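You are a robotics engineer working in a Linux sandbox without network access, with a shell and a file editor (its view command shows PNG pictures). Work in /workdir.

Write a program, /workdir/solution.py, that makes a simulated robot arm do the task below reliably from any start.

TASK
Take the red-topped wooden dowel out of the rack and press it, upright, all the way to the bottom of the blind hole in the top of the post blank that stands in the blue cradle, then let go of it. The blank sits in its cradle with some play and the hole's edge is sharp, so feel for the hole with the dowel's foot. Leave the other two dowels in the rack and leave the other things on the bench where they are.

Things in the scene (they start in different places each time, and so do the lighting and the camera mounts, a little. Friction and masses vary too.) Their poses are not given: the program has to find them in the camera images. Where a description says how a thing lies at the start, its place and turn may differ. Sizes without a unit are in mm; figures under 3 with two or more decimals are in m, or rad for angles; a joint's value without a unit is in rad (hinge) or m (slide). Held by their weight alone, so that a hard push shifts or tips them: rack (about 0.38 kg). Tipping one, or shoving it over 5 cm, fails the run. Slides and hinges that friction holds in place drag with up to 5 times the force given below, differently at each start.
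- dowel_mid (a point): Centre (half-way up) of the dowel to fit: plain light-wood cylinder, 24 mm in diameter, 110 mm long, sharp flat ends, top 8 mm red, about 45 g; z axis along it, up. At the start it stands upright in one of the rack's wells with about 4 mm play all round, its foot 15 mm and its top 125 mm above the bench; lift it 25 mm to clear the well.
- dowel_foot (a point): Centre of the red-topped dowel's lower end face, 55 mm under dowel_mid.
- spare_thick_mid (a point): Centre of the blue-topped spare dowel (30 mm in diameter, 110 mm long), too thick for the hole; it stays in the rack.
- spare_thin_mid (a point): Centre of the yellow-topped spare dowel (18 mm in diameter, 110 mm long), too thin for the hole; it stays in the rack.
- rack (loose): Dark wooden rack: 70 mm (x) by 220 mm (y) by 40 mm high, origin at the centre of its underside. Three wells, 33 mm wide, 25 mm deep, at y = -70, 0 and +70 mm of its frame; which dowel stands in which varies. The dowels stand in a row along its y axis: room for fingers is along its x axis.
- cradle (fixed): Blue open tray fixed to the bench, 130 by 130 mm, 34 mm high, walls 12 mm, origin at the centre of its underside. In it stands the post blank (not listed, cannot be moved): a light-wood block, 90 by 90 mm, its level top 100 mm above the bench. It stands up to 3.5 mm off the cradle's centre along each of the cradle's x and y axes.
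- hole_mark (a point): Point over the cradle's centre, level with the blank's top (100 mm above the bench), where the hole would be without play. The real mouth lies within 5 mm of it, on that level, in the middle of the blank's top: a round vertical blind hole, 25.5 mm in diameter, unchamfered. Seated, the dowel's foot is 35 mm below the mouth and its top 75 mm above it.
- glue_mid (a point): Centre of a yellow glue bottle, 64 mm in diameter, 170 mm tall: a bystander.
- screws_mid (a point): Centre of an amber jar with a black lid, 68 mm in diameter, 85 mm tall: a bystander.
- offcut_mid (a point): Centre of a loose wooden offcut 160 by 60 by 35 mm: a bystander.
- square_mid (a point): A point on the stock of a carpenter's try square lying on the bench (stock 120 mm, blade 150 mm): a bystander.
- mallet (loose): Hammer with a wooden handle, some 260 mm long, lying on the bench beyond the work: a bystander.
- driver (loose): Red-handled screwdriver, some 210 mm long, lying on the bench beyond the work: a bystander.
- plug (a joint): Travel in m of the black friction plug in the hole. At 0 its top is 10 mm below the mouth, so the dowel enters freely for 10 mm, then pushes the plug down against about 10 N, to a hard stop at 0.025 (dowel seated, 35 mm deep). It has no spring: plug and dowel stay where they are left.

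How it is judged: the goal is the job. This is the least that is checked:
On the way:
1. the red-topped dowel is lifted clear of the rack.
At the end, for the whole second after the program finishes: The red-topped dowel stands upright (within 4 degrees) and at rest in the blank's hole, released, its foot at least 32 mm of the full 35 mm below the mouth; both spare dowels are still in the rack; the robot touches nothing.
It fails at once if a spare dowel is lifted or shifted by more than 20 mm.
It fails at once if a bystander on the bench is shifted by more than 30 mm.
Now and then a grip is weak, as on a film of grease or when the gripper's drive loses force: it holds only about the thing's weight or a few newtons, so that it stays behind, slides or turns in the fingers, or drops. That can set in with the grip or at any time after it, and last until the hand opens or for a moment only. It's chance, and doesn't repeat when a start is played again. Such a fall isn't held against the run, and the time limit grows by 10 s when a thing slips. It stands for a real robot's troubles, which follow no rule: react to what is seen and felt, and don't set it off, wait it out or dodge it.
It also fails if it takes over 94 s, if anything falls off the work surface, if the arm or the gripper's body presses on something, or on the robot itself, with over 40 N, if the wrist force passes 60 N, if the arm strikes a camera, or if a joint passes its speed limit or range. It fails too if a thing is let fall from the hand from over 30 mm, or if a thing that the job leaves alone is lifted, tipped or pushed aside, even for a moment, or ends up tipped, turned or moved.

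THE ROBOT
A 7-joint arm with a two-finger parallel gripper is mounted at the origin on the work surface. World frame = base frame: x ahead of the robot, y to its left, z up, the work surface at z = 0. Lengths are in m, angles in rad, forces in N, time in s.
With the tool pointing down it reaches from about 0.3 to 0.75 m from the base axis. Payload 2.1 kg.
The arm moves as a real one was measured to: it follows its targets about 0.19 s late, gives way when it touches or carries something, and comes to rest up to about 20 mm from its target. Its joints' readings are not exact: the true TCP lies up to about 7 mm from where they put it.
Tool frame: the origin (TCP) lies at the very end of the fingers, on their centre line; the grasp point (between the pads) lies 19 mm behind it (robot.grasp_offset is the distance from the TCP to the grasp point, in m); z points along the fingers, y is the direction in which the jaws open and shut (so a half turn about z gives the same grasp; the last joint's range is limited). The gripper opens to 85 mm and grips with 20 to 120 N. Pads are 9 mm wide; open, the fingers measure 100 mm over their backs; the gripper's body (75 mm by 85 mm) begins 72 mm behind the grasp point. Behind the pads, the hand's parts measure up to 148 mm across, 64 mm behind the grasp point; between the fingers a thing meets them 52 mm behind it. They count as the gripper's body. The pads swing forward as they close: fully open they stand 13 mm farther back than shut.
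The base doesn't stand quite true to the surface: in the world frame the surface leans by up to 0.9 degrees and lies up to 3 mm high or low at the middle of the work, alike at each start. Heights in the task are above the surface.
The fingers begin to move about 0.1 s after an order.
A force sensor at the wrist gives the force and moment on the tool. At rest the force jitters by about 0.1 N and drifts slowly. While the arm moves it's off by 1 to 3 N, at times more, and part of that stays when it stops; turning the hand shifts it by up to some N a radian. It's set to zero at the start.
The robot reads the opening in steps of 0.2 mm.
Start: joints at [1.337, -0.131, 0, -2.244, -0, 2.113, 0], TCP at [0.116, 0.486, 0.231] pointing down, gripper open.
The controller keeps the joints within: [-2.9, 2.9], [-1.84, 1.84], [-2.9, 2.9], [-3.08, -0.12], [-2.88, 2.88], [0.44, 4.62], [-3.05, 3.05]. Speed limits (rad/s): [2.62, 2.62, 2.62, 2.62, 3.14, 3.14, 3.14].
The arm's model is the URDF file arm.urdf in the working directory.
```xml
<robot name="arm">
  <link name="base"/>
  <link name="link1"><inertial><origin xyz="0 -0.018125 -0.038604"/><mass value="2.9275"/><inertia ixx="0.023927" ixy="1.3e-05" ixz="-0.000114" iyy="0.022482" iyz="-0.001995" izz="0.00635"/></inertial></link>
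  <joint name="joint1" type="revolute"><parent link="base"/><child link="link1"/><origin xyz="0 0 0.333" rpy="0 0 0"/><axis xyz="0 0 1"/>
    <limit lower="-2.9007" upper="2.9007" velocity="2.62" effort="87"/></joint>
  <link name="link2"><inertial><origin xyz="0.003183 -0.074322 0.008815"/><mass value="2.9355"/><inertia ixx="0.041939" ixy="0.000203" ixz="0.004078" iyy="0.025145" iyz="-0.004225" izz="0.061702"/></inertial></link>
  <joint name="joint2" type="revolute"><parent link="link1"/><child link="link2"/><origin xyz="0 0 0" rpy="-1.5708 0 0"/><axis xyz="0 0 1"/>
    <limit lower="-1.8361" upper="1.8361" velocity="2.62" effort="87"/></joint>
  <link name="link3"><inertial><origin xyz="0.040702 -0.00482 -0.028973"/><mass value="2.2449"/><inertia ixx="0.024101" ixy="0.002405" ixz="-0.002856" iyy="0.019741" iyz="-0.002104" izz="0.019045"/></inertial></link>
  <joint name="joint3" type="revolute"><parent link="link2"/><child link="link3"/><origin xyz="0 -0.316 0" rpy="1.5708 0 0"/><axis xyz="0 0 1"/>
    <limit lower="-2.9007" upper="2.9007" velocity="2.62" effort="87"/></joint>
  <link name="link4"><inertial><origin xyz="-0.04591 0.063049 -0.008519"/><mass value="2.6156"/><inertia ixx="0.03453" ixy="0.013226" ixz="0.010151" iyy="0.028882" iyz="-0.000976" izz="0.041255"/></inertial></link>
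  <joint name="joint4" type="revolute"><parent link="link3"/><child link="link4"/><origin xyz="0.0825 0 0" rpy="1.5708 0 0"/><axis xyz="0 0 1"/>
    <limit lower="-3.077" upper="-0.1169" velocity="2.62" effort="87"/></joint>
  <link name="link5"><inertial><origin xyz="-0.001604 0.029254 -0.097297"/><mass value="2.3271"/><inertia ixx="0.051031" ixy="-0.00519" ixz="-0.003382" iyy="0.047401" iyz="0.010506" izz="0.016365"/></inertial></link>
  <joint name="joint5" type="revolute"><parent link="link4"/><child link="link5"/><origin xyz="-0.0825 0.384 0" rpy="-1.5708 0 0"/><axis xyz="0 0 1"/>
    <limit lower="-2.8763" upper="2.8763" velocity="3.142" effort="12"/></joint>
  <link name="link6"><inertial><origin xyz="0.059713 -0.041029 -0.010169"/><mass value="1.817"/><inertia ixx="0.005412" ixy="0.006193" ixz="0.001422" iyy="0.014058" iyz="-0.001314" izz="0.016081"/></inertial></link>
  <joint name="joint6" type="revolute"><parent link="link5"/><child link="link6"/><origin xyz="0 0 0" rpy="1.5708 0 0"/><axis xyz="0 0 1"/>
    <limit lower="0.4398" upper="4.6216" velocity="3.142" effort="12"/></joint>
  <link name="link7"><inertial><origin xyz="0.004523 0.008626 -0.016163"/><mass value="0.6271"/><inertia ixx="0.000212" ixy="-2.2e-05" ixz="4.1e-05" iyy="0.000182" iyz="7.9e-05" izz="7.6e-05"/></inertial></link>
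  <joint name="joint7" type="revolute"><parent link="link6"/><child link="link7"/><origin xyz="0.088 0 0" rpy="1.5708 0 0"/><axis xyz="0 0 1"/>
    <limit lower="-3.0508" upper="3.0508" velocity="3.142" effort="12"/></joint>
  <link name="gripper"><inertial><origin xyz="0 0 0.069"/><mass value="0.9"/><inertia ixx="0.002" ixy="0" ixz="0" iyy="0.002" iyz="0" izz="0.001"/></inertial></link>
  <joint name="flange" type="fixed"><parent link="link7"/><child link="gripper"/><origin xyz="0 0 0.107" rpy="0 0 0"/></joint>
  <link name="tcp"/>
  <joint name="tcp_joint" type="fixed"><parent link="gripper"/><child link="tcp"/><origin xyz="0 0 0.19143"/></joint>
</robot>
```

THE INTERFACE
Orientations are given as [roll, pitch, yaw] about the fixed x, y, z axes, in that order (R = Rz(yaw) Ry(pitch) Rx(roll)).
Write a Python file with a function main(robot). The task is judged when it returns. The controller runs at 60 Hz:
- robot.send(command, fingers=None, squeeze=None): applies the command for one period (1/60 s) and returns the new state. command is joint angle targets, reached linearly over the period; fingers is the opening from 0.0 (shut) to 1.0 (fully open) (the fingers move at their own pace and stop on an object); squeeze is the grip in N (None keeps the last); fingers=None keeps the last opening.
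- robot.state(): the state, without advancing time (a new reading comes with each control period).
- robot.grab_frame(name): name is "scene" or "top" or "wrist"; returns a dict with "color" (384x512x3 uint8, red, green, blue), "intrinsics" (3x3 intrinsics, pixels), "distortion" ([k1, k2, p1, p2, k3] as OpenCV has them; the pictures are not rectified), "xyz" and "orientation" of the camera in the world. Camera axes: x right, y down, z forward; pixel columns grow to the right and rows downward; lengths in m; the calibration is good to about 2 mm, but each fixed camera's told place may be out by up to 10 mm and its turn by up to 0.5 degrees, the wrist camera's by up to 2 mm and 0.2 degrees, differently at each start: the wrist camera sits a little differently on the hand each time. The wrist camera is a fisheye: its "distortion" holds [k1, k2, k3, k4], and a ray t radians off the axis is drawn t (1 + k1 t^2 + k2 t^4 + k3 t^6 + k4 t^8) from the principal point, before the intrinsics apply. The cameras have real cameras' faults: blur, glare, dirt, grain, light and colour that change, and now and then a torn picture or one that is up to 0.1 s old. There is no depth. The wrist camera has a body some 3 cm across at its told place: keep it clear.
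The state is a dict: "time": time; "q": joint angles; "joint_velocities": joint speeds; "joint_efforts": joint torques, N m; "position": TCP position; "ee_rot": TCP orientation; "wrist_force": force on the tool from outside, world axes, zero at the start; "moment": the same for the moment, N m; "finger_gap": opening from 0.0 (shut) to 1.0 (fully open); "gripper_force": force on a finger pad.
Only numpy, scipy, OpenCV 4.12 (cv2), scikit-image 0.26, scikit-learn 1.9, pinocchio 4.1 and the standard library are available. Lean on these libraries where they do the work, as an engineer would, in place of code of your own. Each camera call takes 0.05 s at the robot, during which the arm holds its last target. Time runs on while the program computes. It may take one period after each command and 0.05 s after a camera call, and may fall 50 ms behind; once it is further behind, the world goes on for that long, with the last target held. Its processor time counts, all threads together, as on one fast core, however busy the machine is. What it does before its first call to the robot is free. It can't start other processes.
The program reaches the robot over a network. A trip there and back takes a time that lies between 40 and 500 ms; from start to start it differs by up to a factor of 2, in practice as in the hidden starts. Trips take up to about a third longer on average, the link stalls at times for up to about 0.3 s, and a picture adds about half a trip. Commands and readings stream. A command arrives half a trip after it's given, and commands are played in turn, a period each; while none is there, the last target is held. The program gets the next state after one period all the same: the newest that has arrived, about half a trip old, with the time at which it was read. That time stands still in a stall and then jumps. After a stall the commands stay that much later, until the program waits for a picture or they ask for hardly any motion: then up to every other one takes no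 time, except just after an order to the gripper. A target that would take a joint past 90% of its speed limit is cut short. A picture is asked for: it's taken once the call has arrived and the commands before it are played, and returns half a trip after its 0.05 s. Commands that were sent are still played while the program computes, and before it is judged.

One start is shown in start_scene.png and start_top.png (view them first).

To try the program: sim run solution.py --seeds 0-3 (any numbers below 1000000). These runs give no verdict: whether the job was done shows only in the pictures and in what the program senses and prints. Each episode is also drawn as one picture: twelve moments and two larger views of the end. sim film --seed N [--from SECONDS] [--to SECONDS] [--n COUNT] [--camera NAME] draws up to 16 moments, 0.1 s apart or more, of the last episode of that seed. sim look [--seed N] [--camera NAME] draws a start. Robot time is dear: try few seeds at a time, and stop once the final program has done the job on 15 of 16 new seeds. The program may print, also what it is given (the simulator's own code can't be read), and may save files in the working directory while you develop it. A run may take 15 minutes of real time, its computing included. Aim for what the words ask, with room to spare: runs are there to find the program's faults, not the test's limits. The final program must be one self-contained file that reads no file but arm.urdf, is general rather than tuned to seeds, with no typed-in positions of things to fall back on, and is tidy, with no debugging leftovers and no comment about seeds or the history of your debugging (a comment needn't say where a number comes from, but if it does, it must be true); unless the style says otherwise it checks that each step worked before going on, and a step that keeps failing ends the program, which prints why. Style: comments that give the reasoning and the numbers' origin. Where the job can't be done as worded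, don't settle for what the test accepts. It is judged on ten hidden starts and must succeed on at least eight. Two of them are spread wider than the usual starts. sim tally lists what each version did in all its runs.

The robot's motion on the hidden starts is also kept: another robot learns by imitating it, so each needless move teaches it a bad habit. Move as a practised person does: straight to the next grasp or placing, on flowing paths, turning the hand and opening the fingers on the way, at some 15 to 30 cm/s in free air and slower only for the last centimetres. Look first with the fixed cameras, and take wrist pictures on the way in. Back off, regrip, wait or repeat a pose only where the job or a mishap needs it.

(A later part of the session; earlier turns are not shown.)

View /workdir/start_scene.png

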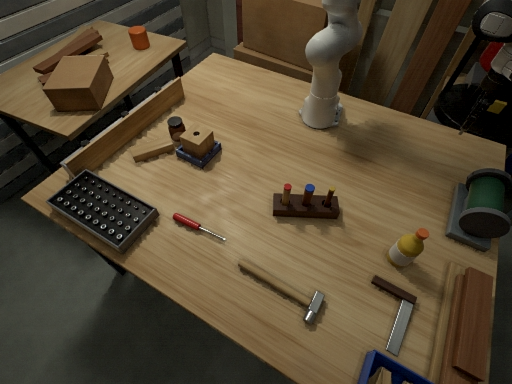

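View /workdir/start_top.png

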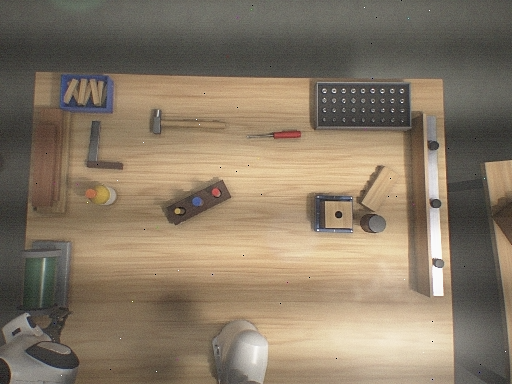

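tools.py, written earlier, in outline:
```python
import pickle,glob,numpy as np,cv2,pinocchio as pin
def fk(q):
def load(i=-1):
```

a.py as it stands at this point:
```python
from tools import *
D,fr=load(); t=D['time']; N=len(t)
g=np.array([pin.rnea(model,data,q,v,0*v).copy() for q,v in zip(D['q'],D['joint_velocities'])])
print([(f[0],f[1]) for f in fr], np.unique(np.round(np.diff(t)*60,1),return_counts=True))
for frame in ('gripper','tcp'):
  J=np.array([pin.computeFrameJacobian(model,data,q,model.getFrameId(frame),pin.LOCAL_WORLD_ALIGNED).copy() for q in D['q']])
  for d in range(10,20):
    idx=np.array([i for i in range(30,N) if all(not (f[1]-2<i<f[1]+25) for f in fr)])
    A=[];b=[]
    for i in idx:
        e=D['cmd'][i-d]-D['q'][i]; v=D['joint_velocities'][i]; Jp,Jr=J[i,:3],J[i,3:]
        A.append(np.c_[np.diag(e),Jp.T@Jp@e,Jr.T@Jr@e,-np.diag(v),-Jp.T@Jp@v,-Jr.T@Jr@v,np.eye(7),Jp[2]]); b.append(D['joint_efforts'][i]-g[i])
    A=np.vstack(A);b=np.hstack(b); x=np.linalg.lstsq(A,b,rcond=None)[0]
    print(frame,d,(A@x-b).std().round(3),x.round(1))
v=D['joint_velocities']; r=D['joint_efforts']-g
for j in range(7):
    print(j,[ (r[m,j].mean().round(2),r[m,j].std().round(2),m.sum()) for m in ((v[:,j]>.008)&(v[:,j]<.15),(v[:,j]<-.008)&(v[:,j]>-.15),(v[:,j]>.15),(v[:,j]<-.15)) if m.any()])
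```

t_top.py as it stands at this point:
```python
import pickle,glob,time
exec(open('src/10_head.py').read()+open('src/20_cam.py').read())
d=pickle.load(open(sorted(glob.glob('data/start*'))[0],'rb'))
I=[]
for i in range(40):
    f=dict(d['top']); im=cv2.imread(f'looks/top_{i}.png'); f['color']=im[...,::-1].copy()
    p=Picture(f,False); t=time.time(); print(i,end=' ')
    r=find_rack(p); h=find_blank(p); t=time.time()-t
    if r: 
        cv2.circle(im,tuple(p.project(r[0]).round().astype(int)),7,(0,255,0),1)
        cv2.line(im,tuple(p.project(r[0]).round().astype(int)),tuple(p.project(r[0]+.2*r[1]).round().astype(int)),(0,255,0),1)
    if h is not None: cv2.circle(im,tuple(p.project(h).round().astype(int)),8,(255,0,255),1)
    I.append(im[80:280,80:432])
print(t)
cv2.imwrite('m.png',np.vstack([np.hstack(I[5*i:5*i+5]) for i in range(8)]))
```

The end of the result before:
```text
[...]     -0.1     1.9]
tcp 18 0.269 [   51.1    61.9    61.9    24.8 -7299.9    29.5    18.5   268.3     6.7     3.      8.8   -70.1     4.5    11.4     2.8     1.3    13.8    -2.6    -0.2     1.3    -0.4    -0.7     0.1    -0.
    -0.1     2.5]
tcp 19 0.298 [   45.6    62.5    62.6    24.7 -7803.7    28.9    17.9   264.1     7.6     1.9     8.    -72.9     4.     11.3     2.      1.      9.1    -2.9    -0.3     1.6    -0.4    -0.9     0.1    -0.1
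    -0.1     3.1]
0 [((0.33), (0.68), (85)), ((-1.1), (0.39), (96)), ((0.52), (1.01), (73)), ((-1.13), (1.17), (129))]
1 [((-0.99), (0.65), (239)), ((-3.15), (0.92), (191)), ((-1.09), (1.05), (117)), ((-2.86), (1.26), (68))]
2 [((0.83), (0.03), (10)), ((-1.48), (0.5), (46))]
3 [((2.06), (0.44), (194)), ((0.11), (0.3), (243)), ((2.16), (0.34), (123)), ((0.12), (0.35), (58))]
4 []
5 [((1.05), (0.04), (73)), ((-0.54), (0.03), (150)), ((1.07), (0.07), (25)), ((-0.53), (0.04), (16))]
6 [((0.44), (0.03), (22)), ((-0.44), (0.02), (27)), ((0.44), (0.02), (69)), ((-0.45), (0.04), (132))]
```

```bash
cd /workdir; cat >> tools.py <<'E'
KQ=np.diag([40.,30,50,25,35,25,10]);KQD=np.diag([4.,6,5,5,3,2,1]);KX=np.diag([400.]*3+[15]*3);KXD=np.diag([37.]*3+[2]*3)
def gains(q):
    J=pin.computeFrameJacobian(model,data,q,model.getFrameId('gripper'),pin.LOCAL_WORLD_ALIGNED).copy()
    return J.T@KX@J+KQ,J.T@KXD@J+KQD
E
cat > a.py <<'E'
from tools import *
from scipy.signal import savgol_filter
D,fr=load(); t=D['time']; N=len(t); v=D['joint_velocities']
T=np.arange(N)/60.
a=savgol_filter(v,9,2,deriv=1,delta=1/60,axis=0)
g=np.array([pin.rnea(model,data,q,v_,0*v_).copy() for q,v_ in zip(D['q'],v)])
ga=np.array([pin.rnea(model,data,q,v_,a_).copy() for q,v_,a_ in zip(D['q'],v,a)])
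G=[gains(q) for q in D['q']]
U=[];dl=[]
for i in range(N):
    ds=np.arange(10,20,.25); c=np.array([np.interp(i-ds,np.arange(N),D['cmd'][:,j]) for j in range(7)]).T
    u=(c-D['q'][i])@G[i][0]-G[i][1]@v[i]; r=D['joint_efforts'][i]-g[i]-u-[-.3,-.8,-.3,.8,0,.2,-.1]; k=np.argmin((r**2).sum(1)); U.append(u[k]); dl.append(ds[k])
U=np.array(U)
plot(t,[('delay',dl),('res',D['joint_efforts']-g-U)]+[(f'j{j+1}',np.c_[(U+g-ga)[:,j],np.clip(v[:,j]*20,-1,1)]) for j in range(7)],H=170)
E
python3 a.py
```

View /workdir/m.png

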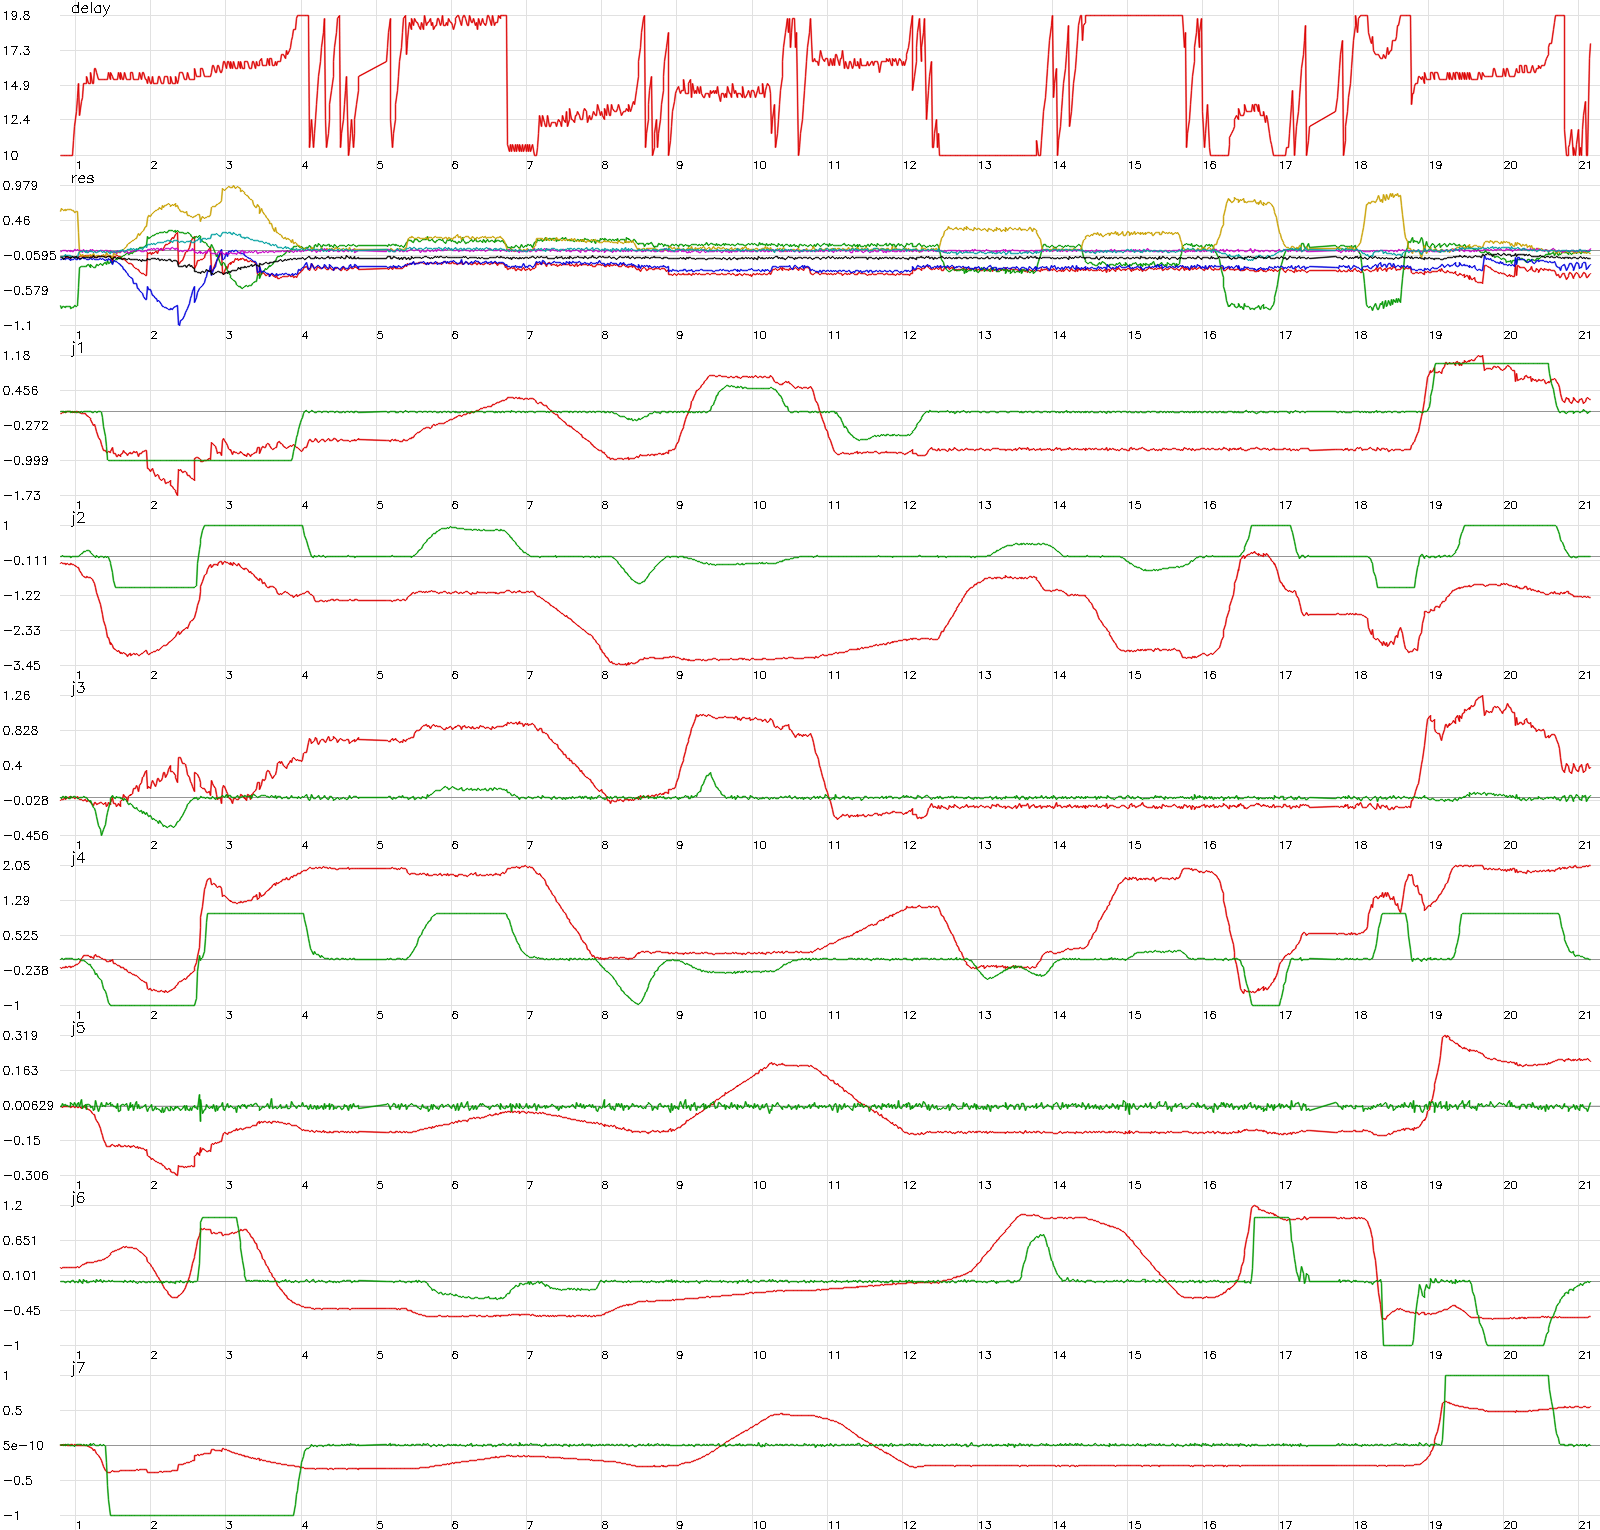

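```bash
cd /workdir; cat > src/40_arm.py <<'E'
# ---------------------------------------------------------------- the arm

# The arm acts as springs and dampers at the joints and at the flange, between target and
# reading. The figures were fitted to its reported torques and rounded.
JOINT_SPRING = np.diag([40.0, 30, 50, 25, 35, 25, 10])
JOINT_DAMPER = np.diag([4.0, 6, 5, 5, 3, 2, 1])
FLANGE_SPRING = np.diag([400.0, 400, 400, 15, 15, 15])
FLANGE_DAMPER = np.diag([37.0, 37, 37, 2, 2, 2])
# From the torques at which the joints slide: dry friction (N m), and weight (N) that the
# arm's own gravity compensation misses. These two leave it centimetres from a plain target.
FRICTION = np.array([0.78, 1.0, 0.85, 0.95, 0.6, 0.78, 0.42])
UNBALANCED_WEIGHT = 3.0
JOINT_LOW = np.array([-2.9, -1.84, -2.9, -3.08, -2.88, 0.44, -3.05])
JOINT_HIGH = np.array([2.9, 1.84, 2.9, -0.12, 2.88, 4.62, 3.05])


def progress(t, duration):
    """Share of a move done at time t: smooth ramps of at most 0.45 s around an even pace."""
    ramp = min(0.45, duration / 2)
    def covered(x):  # distance under a speed that rises from 0 to 1 over the ramp
        x = max(x, 0.0)
        return x - ramp / 2 if x > ramp else x / 2 - ramp / (2 * np.pi) * np.sin(np.pi * x / ramp)
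    t = min(t, duration)
    return (covered(t) - covered(t - duration + ramp)) / (duration - ramp)


class Arm:
    """Makes the soft arm follow a reference pose (p, R) of the TCP to about a millimetre."""

    def __init__(self, robot):
        self.robot = robot
        self.model = pin.buildModelFromUrdf("arm.urdf")
        self.data = self.model.createData()
        self.tcp, self.flange = self.model.getFrameId("tcp"), self.model.getFrameId("gripper")
        self.state = robot.state()
        self.q = np.array(self.state["q"])
        self.p, self.R = self.pose(self.q)
        self.speed = np.zeros(7)
        self.side = np.zeros(7)  # -1..1: the edge of its friction band each joint is held at
        self.trim = np.zeros(7)  # learnt rest of the error, as a joint offset
        self.sent = [(self.q, self.trim)]
        self.delay = 15  # periods from a command to the first reading that shows it
        self.fingers, self.squeeze = 1.0, None

    def pose(self, q):
        pin.framesForwardKinematics(self.model, self.data, q)
        frame = self.data.oMf[self.tcp]
        return frame.translation.copy(), frame.rotation.copy()

    def jacobian(self, q, frame):
        return pin.computeFrameJacobian(self.model, self.data, q, frame, pin.LOCAL_WORLD_ALIGNED).copy()

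    def solve(self, p, R):
        """Joint angles for a pose next to the present one. Joint 3 stays put: six are enough."""
        q = self.q.copy()
        for _ in range(2):
            p_now, R_now = self.pose(q)
            J = self.jacobian(q, self.tcp)
            J[:, 2] = 0
            q += J.T @ np.linalg.solve(J @ J.T + 1e-6 * np.eye(6), np.r_[p - p_now, pin.log3(R @ R_now.T)])
        return np.clip(q, JOINT_LOW + 0.05, JOINT_HIGH - 0.05)

    def learn(self):
        """Move the trim towards what would have cancelled the error just read. Adding the error
        to the trim that was in force then, not to the present one, keeps this stable at any delay."""
        q = self.state["q"]
        # The link's delay wanders and stalls lengthen it, so the reading is compared with the
        # nearest reference of about the right age: being late is not being off the path.
        ages = self.sent[-self.delay - 12:max(1, len(self.sent) - self.delay + 4)]
        then_q, then_trim = min(ages, key=lambda entry: np.sum((entry[0] - q) ** 2))
        error = then_q - q
        calm = 1 / (1 + (np.linalg.norm(self.state["joint_velocities"]) / 0.3) ** 2)
        self.trim = np.clip(self.trim + calm * DT / TAU * (then_trim + error - self.trim), -0.03, 0.03)
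        # A stuck joint has its whole friction band to cross before the trim can move it.
        stuck = (abs(self.speed) < 0.004) & (abs(error) > 0.0005)
        self.side += stuck * np.clip(error / 0.001, -1, 1) * SR * DT

    def step(self, p, R, push=(0.0, 0.0, 0.0), at=None, learn=True):
        """One period. push is a force to exert at the point `at`; learning must be off
        in contact, where the error comes from the obstacle."""
        q = self.solve(p, R)
        speed = (q - self.q) / DT
        if learn:
            self.learn()
        self.side = np.clip(self.side + np.clip(speed / 0.004, -1, 1) * DT / 0.06, -1, 1)
        J = self.jacobian(q, self.flange)
        lever = (p if at is None else at) - self.data.oMf[self.flange].translation
        torque = (pin.crba(self.model, self.data, q) @ np.clip((speed - self.speed) / DT, -4, 4)
                  + (J.T @ FLANGE_DAMPER @ J + JOINT_DAMPER) @ speed
                  + FRICTION * self.side
                  + J.T @ np.r_[push + UNBALANCED_WEIGHT * UP, np.cross(lever, push)])
        offset = np.linalg.solve(J.T @ FLANGE_SPRING @ J + JOINT_SPRING, torque)
        self.p, self.R, self.q, self.speed = p, R, q, speed
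        self.sent = self.sent[-90:] + [(q, self.trim)]
        self.state = self.robot.send(np.clip(q + offset + self.trim, JOINT_LOW, JOINT_HIGH),
                                     fingers=self.fingers, squeeze=self.squeeze)

TAU=0.25; SR=3
E
cat > sur.py <<'E'
exec(open('src/10_head.py').read()+open('src/40_arm.py').read())
from tools import gains,model,data,fk,plot
class Sur:
    def __init__(s,q,seed,d):
        r=np.random.default_rng(seed); s.q=q.copy(); s.v=np.zeros(7); s.fr=FRICTION*r.uniform(.8,1.2,7); s.b=r.normal(0,1,7)*[.1,.3,.1,.3,.05,.05,.03]; s.d=d; s.cmd=[q.copy()]*d; s.f=np.zeros(7); s.tr=[]; s.t=0
    def state(s): return dict(q=s.q.copy(),joint_velocities=s.v.copy(),time=s.t)
    def send(s,c,**k):
        s.cmd.append(c); c=s.cmd.pop(0); Kp,Kd=gains(s.q); M=pin.crba(model,data,s.q)+.1*np.eye(7); h=DT/3
        J=pin.computeFrameJacobian(model,data,s.q,model.getFrameId('gripper'),pin.LOCAL_WORLD_ALIGNED)
        for _ in range(3):
            A=M+h*Kd; b=M@s.v+h*(Kp@(c-s.q)-3*J[2]+s.b); v=s.v.copy()
            for it in range(8):
                for j in range(7):
                    x=b[j]-A[j]@v+A[j,j]*v[j]; F=h*s.fr[j]*(1.06 if s.v[j]==0 else 1); v[j]=np.sign(x)*max(abs(x)-F,0)/A[j,j]
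            s.v=v; s.q=s.q+h*v
        s.t+=DT; s.tr.append(s.q.copy()); return s.state()
def trial(seed,d):
    r=np.random.default_rng(seed+99); S=Sur(np.array([1.337,-.131,0,-2.244,0,2.113,0]),seed,d); A=Arm(S); A.delay=d+int(r.integers(-2,3)); ref=[]; marks=[]
    def go(p,R,T):
        p0,R0=A.p,A.R; w=pin.log3(R@R0.T)
        for i in range(1,int(T*60)+1):
            s=progress(i*DT,T); A.step(p0+s*(p-p0),pin.exp3(s*w)@R0); ref.append(A.q)
        marks.append(len(ref))
    def pic():
        for i in range(int(1.5*d)): S.send(S.cmd[-1]); ref.append(A.q); A.sent.append(A.sent[-1])
        A.state=S.state()
    y=r.uniform(.9,2.2); R=rpy_matrix([np.pi,0,y]); g=np.array([r.uniform(.42,.62),r.uniform(-.25,.25),.075]); h=np.array([r.uniform(.42,.62),r.uniform(-.25,.25),.16])
    go(g+.084*R[:,0]+[0,0,.11],R,3); pic(); go(g+[0,0,.05],R,.9); go(g,R,.7); go(g,R,.4); go(g+[0,0,.13],R,.9); go(h+[0,0,.04]+.03*R[:,0],R,1.6); pic(); go(h+[0,0,.008],R,.8);go(h,R,.6); pic(); pic()
    E=[]
    for k,(a,b) in enumerate(zip(ref,S.tr[d:])):
        pa,Ra=fk(a); pb,Rb=fk(b); E.append(np.r_[(pb+.06*Rb[:,2]-pa-.06*Ra[:,2])*1e3,np.degrees(pin.log3(Rb@Ra.T))])
    return np.array(E),marks
if __name__=='__main__':
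  np.set_printoptions(precision=2,suppress=True)
  for TAU,SR in ((1e9,0),(.25,0),(.25,3),(.12,3),(.12,8),(.5,3)):
    out=[]
    for seed in range(8):
        E,m=trial(seed,[8,15,15,28][seed%4]); out.append([[np.linalg.norm(E[m[k]-1,:2]),abs(E[m[k]-1,2]),np.linalg.norm(E[m[k]-1,3:5])] for k in (2,3,7,8)])
    print(TAU,SR,np.mean(out,0).ravel(),np.max(out,0)[:,0])
  TAU,SR=.25,3
  E,m=trial(1,15); plot(np.arange(len(E))/60,[('p',E[:,:3]),('r',E[:,3:])],H=350); print(np.array(m)/60)
E
time python3 sur.py
```

View /workdir/m.png

```text
Traceback (most recent call last):
  File "/workdir/sur.py", line 38, in <module>
    E,m=trial(seed,[8,15,15,28][seed%4]); out.append([[np.linalg.norm(E[m[k]-1,:2]),abs(E[m[k]-1,2]),np.linalg.norm(E[m[k]-1,3:5])] for k in (2,3,7,8)])
                                                                        ~^^^
IndexError: list index out of range

real	0m2.101s
user	0m2.228s
sys	0m0.280s
```

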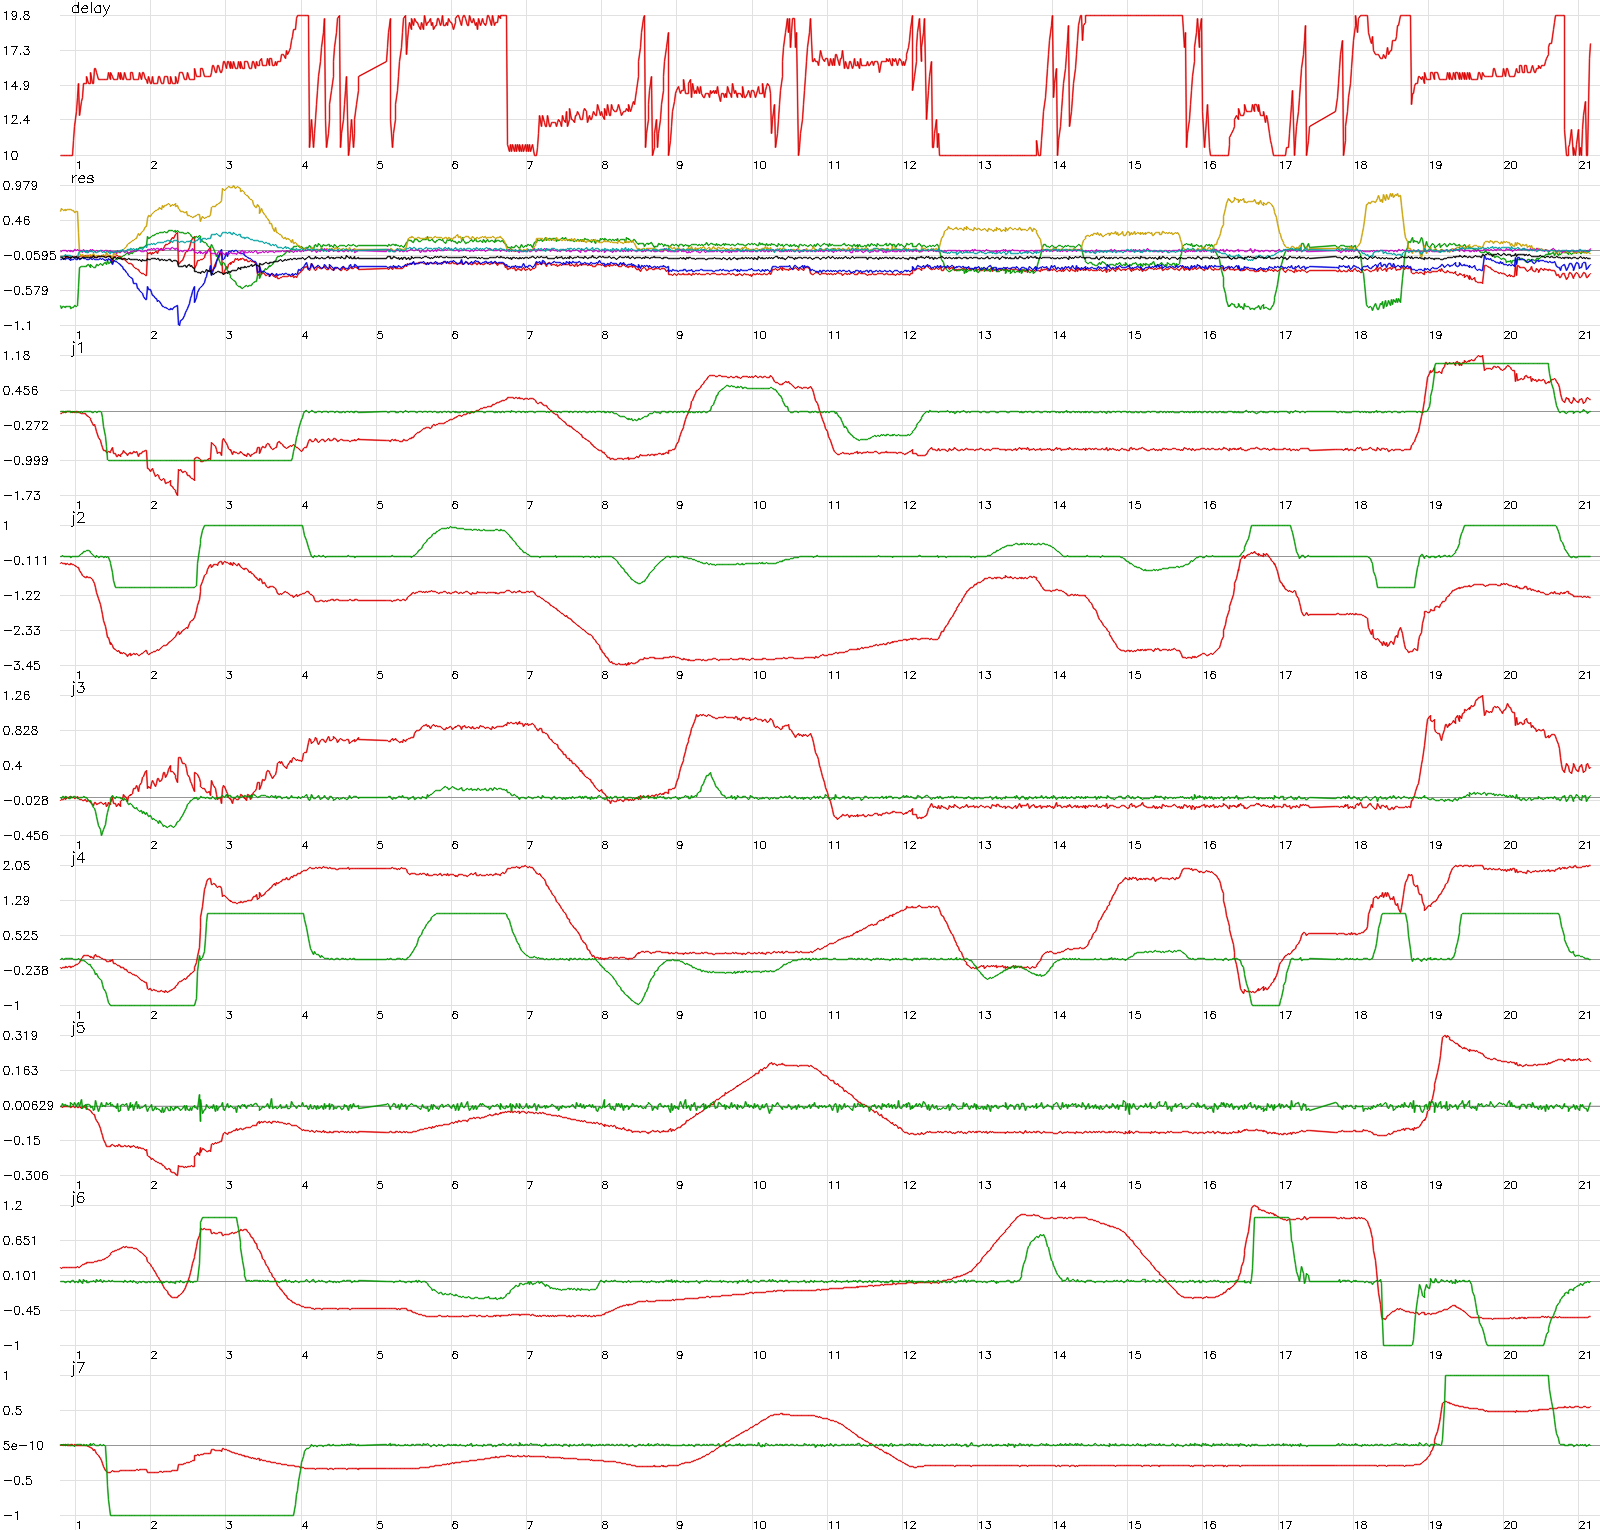

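```bash
cd /workdir; sed -i 's/(2,3,7,8)/(2,3,6,7)/' sur.py; time python3 sur.py
```

View /workdir/m.png

```text
1000000000.0 0 [1.37 1.46 0.11 1.37 1.46 0.11 1.14 0.67 0.08 1.09 0.54 0.08] [2.43 2.43 2.57 2.8 ]
0.25 0 [1.06 1.26 0.1  1.06 1.26 0.1  1.61 0.76 0.13 1.44 1.08 0.03] [2.41 2.37 2.32 2.18]
0.25 3 [1.12 1.26 0.1  1.42 1.21 0.1  1.68 0.83 0.13 0.97 1.05 0.04] [2.39 2.34 2.29 1.93]
0.12 3 [1.8  1.3  0.1  1.13 0.86 0.1  1.71 0.91 0.13 1.13 1.08 0.07] [4.46 3.1  2.48 1.51]
0.12 8 [2.4  1.25 0.1  1.21 0.96 0.12 1.83 0.95 0.13 1.54 2.1  0.1 ] [4.53 2.32 3.22 2.86]
0.5 3 [0.67 1.29 0.11 1.1  1.29 0.11 1.28 0.81 0.11 0.99 0.53 0.02] [0.95 1.89 2.05 2.11]
[3.   4.27 4.97 5.37 6.27 7.87 9.03 9.63]

real	0m36.103s
user	0m36.477s
sys	0m0.240s
```

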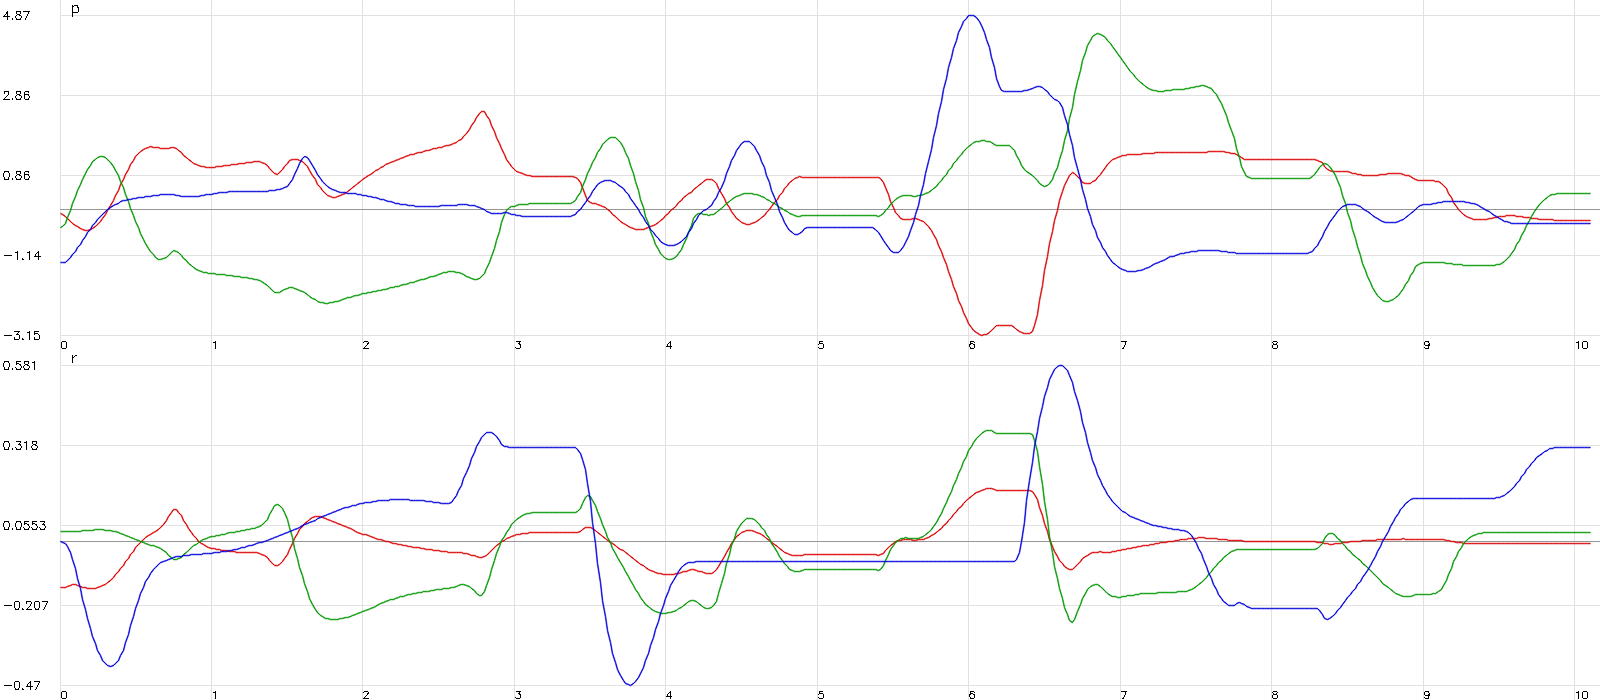

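```bash
cd /workdir; python3 - <<'E'
s=open('src/40_arm.py').read()
s=s.replace('''        self.trim = np.zeros(7)  # learnt rest of the error, as a joint offset
        self.sent = [(self.q, self.trim)]
''','''        self.edges = np.array([-FRICTION, FRICTION])  # torque at which each joint slides back, forth
        self.sent = [(self.q, self.speed, self.side, self.side)]  # reference, its speed, side, torque
''')
a=s.index('    def learn'); b=s.index('    def step')
s=s[:a]+'''    def learn(self, spring):
        """Move the friction edges towards the torques that would have cancelled the error just
        read. Starting from the torque in force then, not now, keeps this stable at any delay."""
        q = self.state["q"]
        # The link's delay wanders and stalls lengthen it, so the reading is compared with the
        # nearest reference of about the right age: being late is not being off the path.
        ages = self.sent[-self.delay - W1:max(1, len(self.sent) - self.delay + 4)]
        then_q, then_speed, then_side, then_torque = min(ages[::-1], key=lambda old: np.sum((old[0] - q) ** 2))
        error = then_q - q
        needed = then_torque + spring @ error
        rate = DT / TAU / (1 + (np.linalg.norm(then_speed) / CALM) ** 2)
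        for edge, sign in zip(self.edges, (-1, 1)):
            # An edge shows while the joint slides on it, or is held at it and still falls short.
            shows = (sign * self.state["joint_velocities"] > 0.005) | (sign * error > 0.0003)
            edge += rate * (shows & (sign * then_side > 0.95)) * (needed - edge)
            edge[:] = np.clip(edge, sign * FRICTION - 1.0, sign * FRICTION + 1.0)
        # A joint left standing short of its reference is brought to the edge that leads there.
        stuck = (abs(self.speed) < 0.004) & (abs(error) > 0.0005)
        self.side = self.side + stuck * np.sign(error) * SR * DT

'''+s[b:]
a=s.index('        if learn:'); 
s=s[:a]+'''        J = self.jacobian(q, self.flange)
        spring = J.T @ FLANGE_SPRING @ J + JOINT_SPRING
        if learn:
            self.learn(spring)
        self.side = np.clip(self.side + np.clip(speed / 0.004, -1, 1) * DT / 0.06, -1, 1)
        friction = (self.edges[0] * (1 - self.side) + self.edges[1] * (1 + self.side)) / 2
        lever = (p if at is None else at) - self.data.oMf[self.flange].translation
        torque = (pin.crba(self.model, self.data, q) @ np.clip((speed - self.speed) / DT, -4, 4)
                  + (J.T @ FLANGE_DAMPER @ J + JOINT_DAMPER) @ speed
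                  + friction
                  + J.T @ np.r_[push + UNBALANCED_WEIGHT * UP, np.cross(lever, push)])
        self.p, self.R, self.q, self.speed = p, R, q, speed
        self.sent = self.sent[-90:] + [(q, speed, self.side, friction)]
        self.state = self.robot.send(np.clip(q + np.linalg.solve(spring, torque), JOINT_LOW, JOINT_HIGH),
                                     fingers=self.fingers, squeeze=self.squeeze)

TAU=0.25; SR=3; CALM=.3; W1=12
'''
open('src/40_arm.py','w').write(s)
s=open('sur.py').read()
s=s.replace("for TAU,SR in ((1e9,0),(.25,0),(.25,3),(.12,3),(.12,8),(.5,3)):","for TAU,SR,CALM,W1 in ((1e9,3,.3,12),(.25,0,.3,12),(.25,3,.3,12),(.12,3,.3,12),(.5,3,.3,12),(.25,3,1,12),(.5,3,1,12),(.25,3,.3,3)):").replace("print(TAU,SR,","print(TAU,SR,CALM,W1,")
open('sur.py','w').write(s)
E
time python3 sur.py
```

```text
1000000000.0 3 0.3 12 [1.29 1.46 0.11 1.02 1.46 0.11 1.15 0.65 0.08 1.06 0.53 0.08] [2.38 2.34 2.58 2.8 ]
0.25 0 0.3 12 [1.34 1.62 0.11 1.34 1.62 0.11 0.66 0.54 0.07 0.49 0.37 0.02] [1.71 1.71 0.96 0.91]
0.25 3 0.3 12 [1.32 1.62 0.11 1.06 1.62 0.11 0.61 0.48 0.07 0.46 0.35 0.02] [1.67 1.49 0.89 0.79]
0.12 3 0.3 12 [1.43 1.39 0.1  1.21 1.39 0.1  0.66 0.39 0.09 0.57 0.24 0.01] [2.07 2.05 0.98 0.85]
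0.5 3 0.3 12 [1.19 1.55 0.11 0.92 1.55 0.11 0.71 0.47 0.07 0.53 0.34 0.02] [1.68 1.53 1.27 1.  ]
0.25 3 1 12 [1.25 1.43 0.1  1.08 1.43 0.1  0.72 0.34 0.08 0.28 0.5  0.02] [1.83 1.79 0.93 0.66]
0.5 3 1 12 [1.34 1.61 0.11 1.1  1.61 0.11 0.75 0.45 0.07 0.44 0.41 0.02] [2.08 1.56 1.1  1.02]
0.25 3 0.3 3 [1.39 1.66 0.11 1.1  1.65 0.11 0.79 0.54 0.08 0.52 0.34 0.02] [1.67 1.53 1.47 0.89]
[3.   4.27 4.97 5.37 6.27 7.87 9.03 9.63]

real	0m56.028s
user	0m56.284s
sys	0m0.313s
```

```bash
cd /workdir; python3 - <<'E'
s=open('src/40_arm.py').read()
s=s.replace("TAU=0.25; SR=3; CALM=.3; W1=12\n",'''    def glide(self, *legs, R=None, watch=None):
        """Move through legs (goal, top speed, overlap). A leg starts `overlap` s before the last
        one ends, which rounds the corner. The hand turns to R on the way. Stops early, returning
        True, if watch() says so."""
        origin, R_from = self.p, self.R
        turn = np.zeros(3) if R is None else pin.log3(R @ R_from.T)
        timed, last, end = [], origin, 0.0
        for goal, speed, overlap in legs:
            cruise = np.linalg.norm(goal - last) / speed
            duration = cruise + np.clip(cruise + 0.15, 0.25, 0.45)
            start = max(end - overlap, 0.0)
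            timed.append((goal - last, start, duration))
            last, end = goal, max(end, start + duration)
        stretch = max(1.0, (np.linalg.norm(turn) / 1.0 + 0.45) / end)  # turn at no more than 1 rad/s
        for tick in range(1, int(np.ceil(end * stretch / DT)) + 1):
            t = tick * DT / stretch
            p = origin + sum(shift * progress(t - start, duration) for shift, start, duration in timed)
            self.step(p, pin.exp3(turn * progress(t, end)) @ R_from)
            if watch is not None and watch():
                return True
        return False

    def hold(self, seconds, **how):
        for _ in range(round(seconds / DT)):
            self.step(self.p, self.R, **how)

    def picture(self, name):
        """Take a picture; the time it takes also tells the delay of the link."""
        before = self.state["time"]
        frame = self.robot.grab_frame(name)
        self.state = self.robot.state()
        trip = (self.state["time"] - before - 0.05) / 1.5  # there and back, plus half for the picture
        self.trips.append(trip)
        self.delay = int(np.clip(np.median(self.trips) / DT + 3, 3, 45))
        self.sent += [self.sent[-1]] * (self.delay + 12)  # all that was sent has now been played
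        return Picture(frame, fisheye=name == "wrist")


''').replace('TAU','0.25').replace('SR *','3 *').replace('CALM','0.6').replace('W1','12')
s=s.replace("        self.fingers, self","        self.trips = []\n        self.fingers, self")
open('src/40_arm.py','w').write(s)
E
cat > p2.py <<'E'
def edge_points(channel, px, normals, reach):
    """Where the channel rises most steeply along each normal, and how steeply."""
    offsets = np.arange(-reach - 1, reach + 1.01, 0.5)
    line = px[:, None] + offsets[:, None] * normals[:, None]
    profile = map_coordinates(channel, [line[..., 1], line[..., 0]], order=1, mode="nearest")
    slope = profile[:, 2:] - profile[:, :-2]
    k = np.argmax(slope[:, 1:-1], 1) + 1
    a, b, c = (slope[np.arange(len(px)), k + i] for i in (-1, 0, 1))
    shift = np.clip(0.5 * (a - c) / np.minimum(a - 2 * b + c, -1e-9), -1, 1)
    return px + (offsets[k + 1] + 0.5 * shift)[:, None] * normals, b
def spot(pic,guess,kind):
    step=.001; view,grid=pic.plan(guess,(.04,.04),guess[2],step)
    ch=view[...,0]-view[...,1] if kind=='red' else -view.mean(-1)
    r=np.hypot(*cell_offsets(.018,step))
    s=region_mean(ch,r<.012)-region_mean(ch,(r>.0125)&(r<.018))
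    return grid[peak(s)]
def main(robot):
    arm=Arm(robot); top=arm.picture('top'); arm.picture('scene')
    red,row=find_rack(top); hole=find_blank(top)
    y=np.arctan2(row[1],row[0])%np.pi; R=rpy_matrix([np.pi,0,y]); arm.fingers=.7
    look=red+R@[.084,-.019,0]; look[2]=.2
    arm.glide((look,.28,0),R=R); pic=arm.picture('wrist'); cap=spot(pic,red,'red'); print(red,cap,arm.delay)
    arm.glide((cap+[0,0,.05],.2,0),(cap-[0,0,.051],.15,.45))
    arm.picture('wrist')
    arm.fingers=0; arm.squeeze=100; arm.hold(1.2,learn=False); print(arm.state); arm.picture('wrist')
    up=arm.p+[0,0,.135]
    arm.glide((up,.2,0)); arm.picture('wrist')
    arm.glide((np.r_[hole[:2],up[2]]+.02*R[:,0],.28,0)); pic=arm.picture('wrist'); h=spot(pic,hole,'hole'); print(hole,h)
    for dz in (.025,.008):
        arm.glide((h+[0,0,.059+dz],.05,0)); arm.picture('wrist')
    arm.glide((h+[0,0,.059-.008],.015,0)); arm.hold(.5,learn=False); arm.picture('wrist')
    if arm.state['position'][2]<h[2]+.0545:
        arm.glide((h+[0,0,.059-.02],.03,0))
        for i in range(150): arm.step(arm.p,arm.R,push=np.array([0,0,-i*.25]),learn=False)
        arm.hold(.5,push=np.array([0,0,-37.5]),learn=False); arm.picture('wrist')
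E
cat src/10* src/20* src/40* p2.py rec.py > probe2.py; sim run probe2.py --seeds 1-3
```

```text
seed 1: ran (18.26 s, 0.21 s of it while the program computed)
  peaks (forces smoothed over 0.04 s; joint_speed as a share of its limit): {'wrist_N': 7.94, 'joint_speed': 0.34}
  printed:
    [ 0.574 -0.192  0.125] [ 0.577 -0.216  0.125] 14
    {'time': 7.4, 'q': array([-3.58490677e-01,  4.08155791e-01, -5.44243064e-04, -1.96583839e+00,
            3.18415313e-05,  2.37558758e+00, -2.47094756e+00]), 'joint_velocities': array([ 0.00018205,  0.00029469,  0.00024696, -0.00017442,  0.00022856,
            0.00030416,  0.00070888]), 'joint_efforts': array([ -0.80787652, -42.67067442,   1.05917356,  21.19971345,
             1.46825948,   3.34745054,   0.33462795]), 'position': array([ 0.57637868, -0.21634147,  0.07298083]), 'ee_rot': array([3.14075424e+00, 1.36886239e-03, 2.11193402e+00]), 'wrist_force': array([1.6810317 , 3.11523335, 1.23126174]), 'moment': array([-0.01667088,  0.01900799, -0.04295187]), 'gripper_force': 97.7844379407361, 'finger_gap': 0.2521545667447307}
    [0.64  0.198 0.1  ] [0.649 0.175 0.1  ]
    data/run_1799218113384192168.pkl
seed 2: ran (23.28 s, 0.22 s of it while the program computed)
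  peaks (forces smoothed over 0.04 s; joint_speed as a share of its limit): {'wrist_N': 33.67, 'joint_speed': 0.32}
  printed:
    [ 0.637 -0.264  0.125] [ 0.619 -0.27   0.125] 15
    {'time': 7.7917, 'q': array([-4.07958449e-01,  5.64843660e-01, -2.11536086e-03, -1.70278853e+00,
            9.71195979e-04,  2.26864262e+00, -2.02563051e+00]), 'joint_velocities': array([-3.90158545e-04,  5.88316242e-04, -2.89125445e-04,  1.08866727e-04,
            4.95203778e-04, -1.95467194e-05, -1.39473930e-03]), 'joint_efforts': array([ -1.24731876, -47.90612787,   1.14794219,  22.36638734,
             0.36039208,   3.3623889 ,   0.37459729]), 'position': array([ 0.61867655, -0.26884597,  0.07423761]), 'ee_rot': array([3.14085387e+00, 7.92677292e-04, 1.61526187e+00]), 'wrist_force': array([-0.33861904,  0.44517328,  1.26042188]), 'moment': array([-0.02284993,  0.03966966,  0.00940736]), 'gripper_force': 97.7969864152115, 'finger_gap': 0.2521545667447307}
    [0.544 0.234 0.1  ] [0.533 0.227 0.1  ]
    data/run_1799218125622182379.pkl
seed 3: ran (21.32 s, 0.08 s of it while the program computed)
  peaks (forces smoothed over 0.04 s; joint_speed as a share of its limit): {'wrist_N': 48.61, 'joint_speed': 0.25}
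  printed:
    [0.424 0.174 0.125] [0.421 0.175 0.125] 17
    {'time': 6.2167, 'q': array([ 3.99045653e-01,  2.60327656e-02, -6.31931622e-03, -2.53754633e+00,
           -9.57720639e-04,  2.56306035e+00, -9.44791216e-01]), 'joint_velocities': array([ 0.00054745, -0.00019206,  0.00015049,  0.00070483, -0.00040451,
            0.00036392, -0.00076292]), 'joint_efforts': array([ -0.66696568, -28.28454356,   0.85864767,  18.38237515,
             1.27535133,   3.25433097,   0.37893832]), 'position': array([0.42266669, 0.17494954, 0.07172989]), 'ee_rot': array([-3.14157538e+00,  8.61172936e-04,  1.33832166e+00]), 'wrist_force': array([-0.12524097, -0.16245724,  0.85475819]), 'moment': array([-0.00333068,  0.0386365 , -0.0028434 ]), 'gripper_force': 97.83721795789461, 'finger_gap': 0.2495550351288056}
    [ 0.511 -0.237  0.1  ] [ 0.507 -0.235  0.1  ]
    data/run_1799218128233721217.pkl
seed 1 drawn, picture: /workdir/pics/film_6_1.png
seed 2 drawn, picture: /workdir/pics/film_6_2.png
seed 3 drawn, picture: /workdir/pics/film_6_3.png
3 run
```

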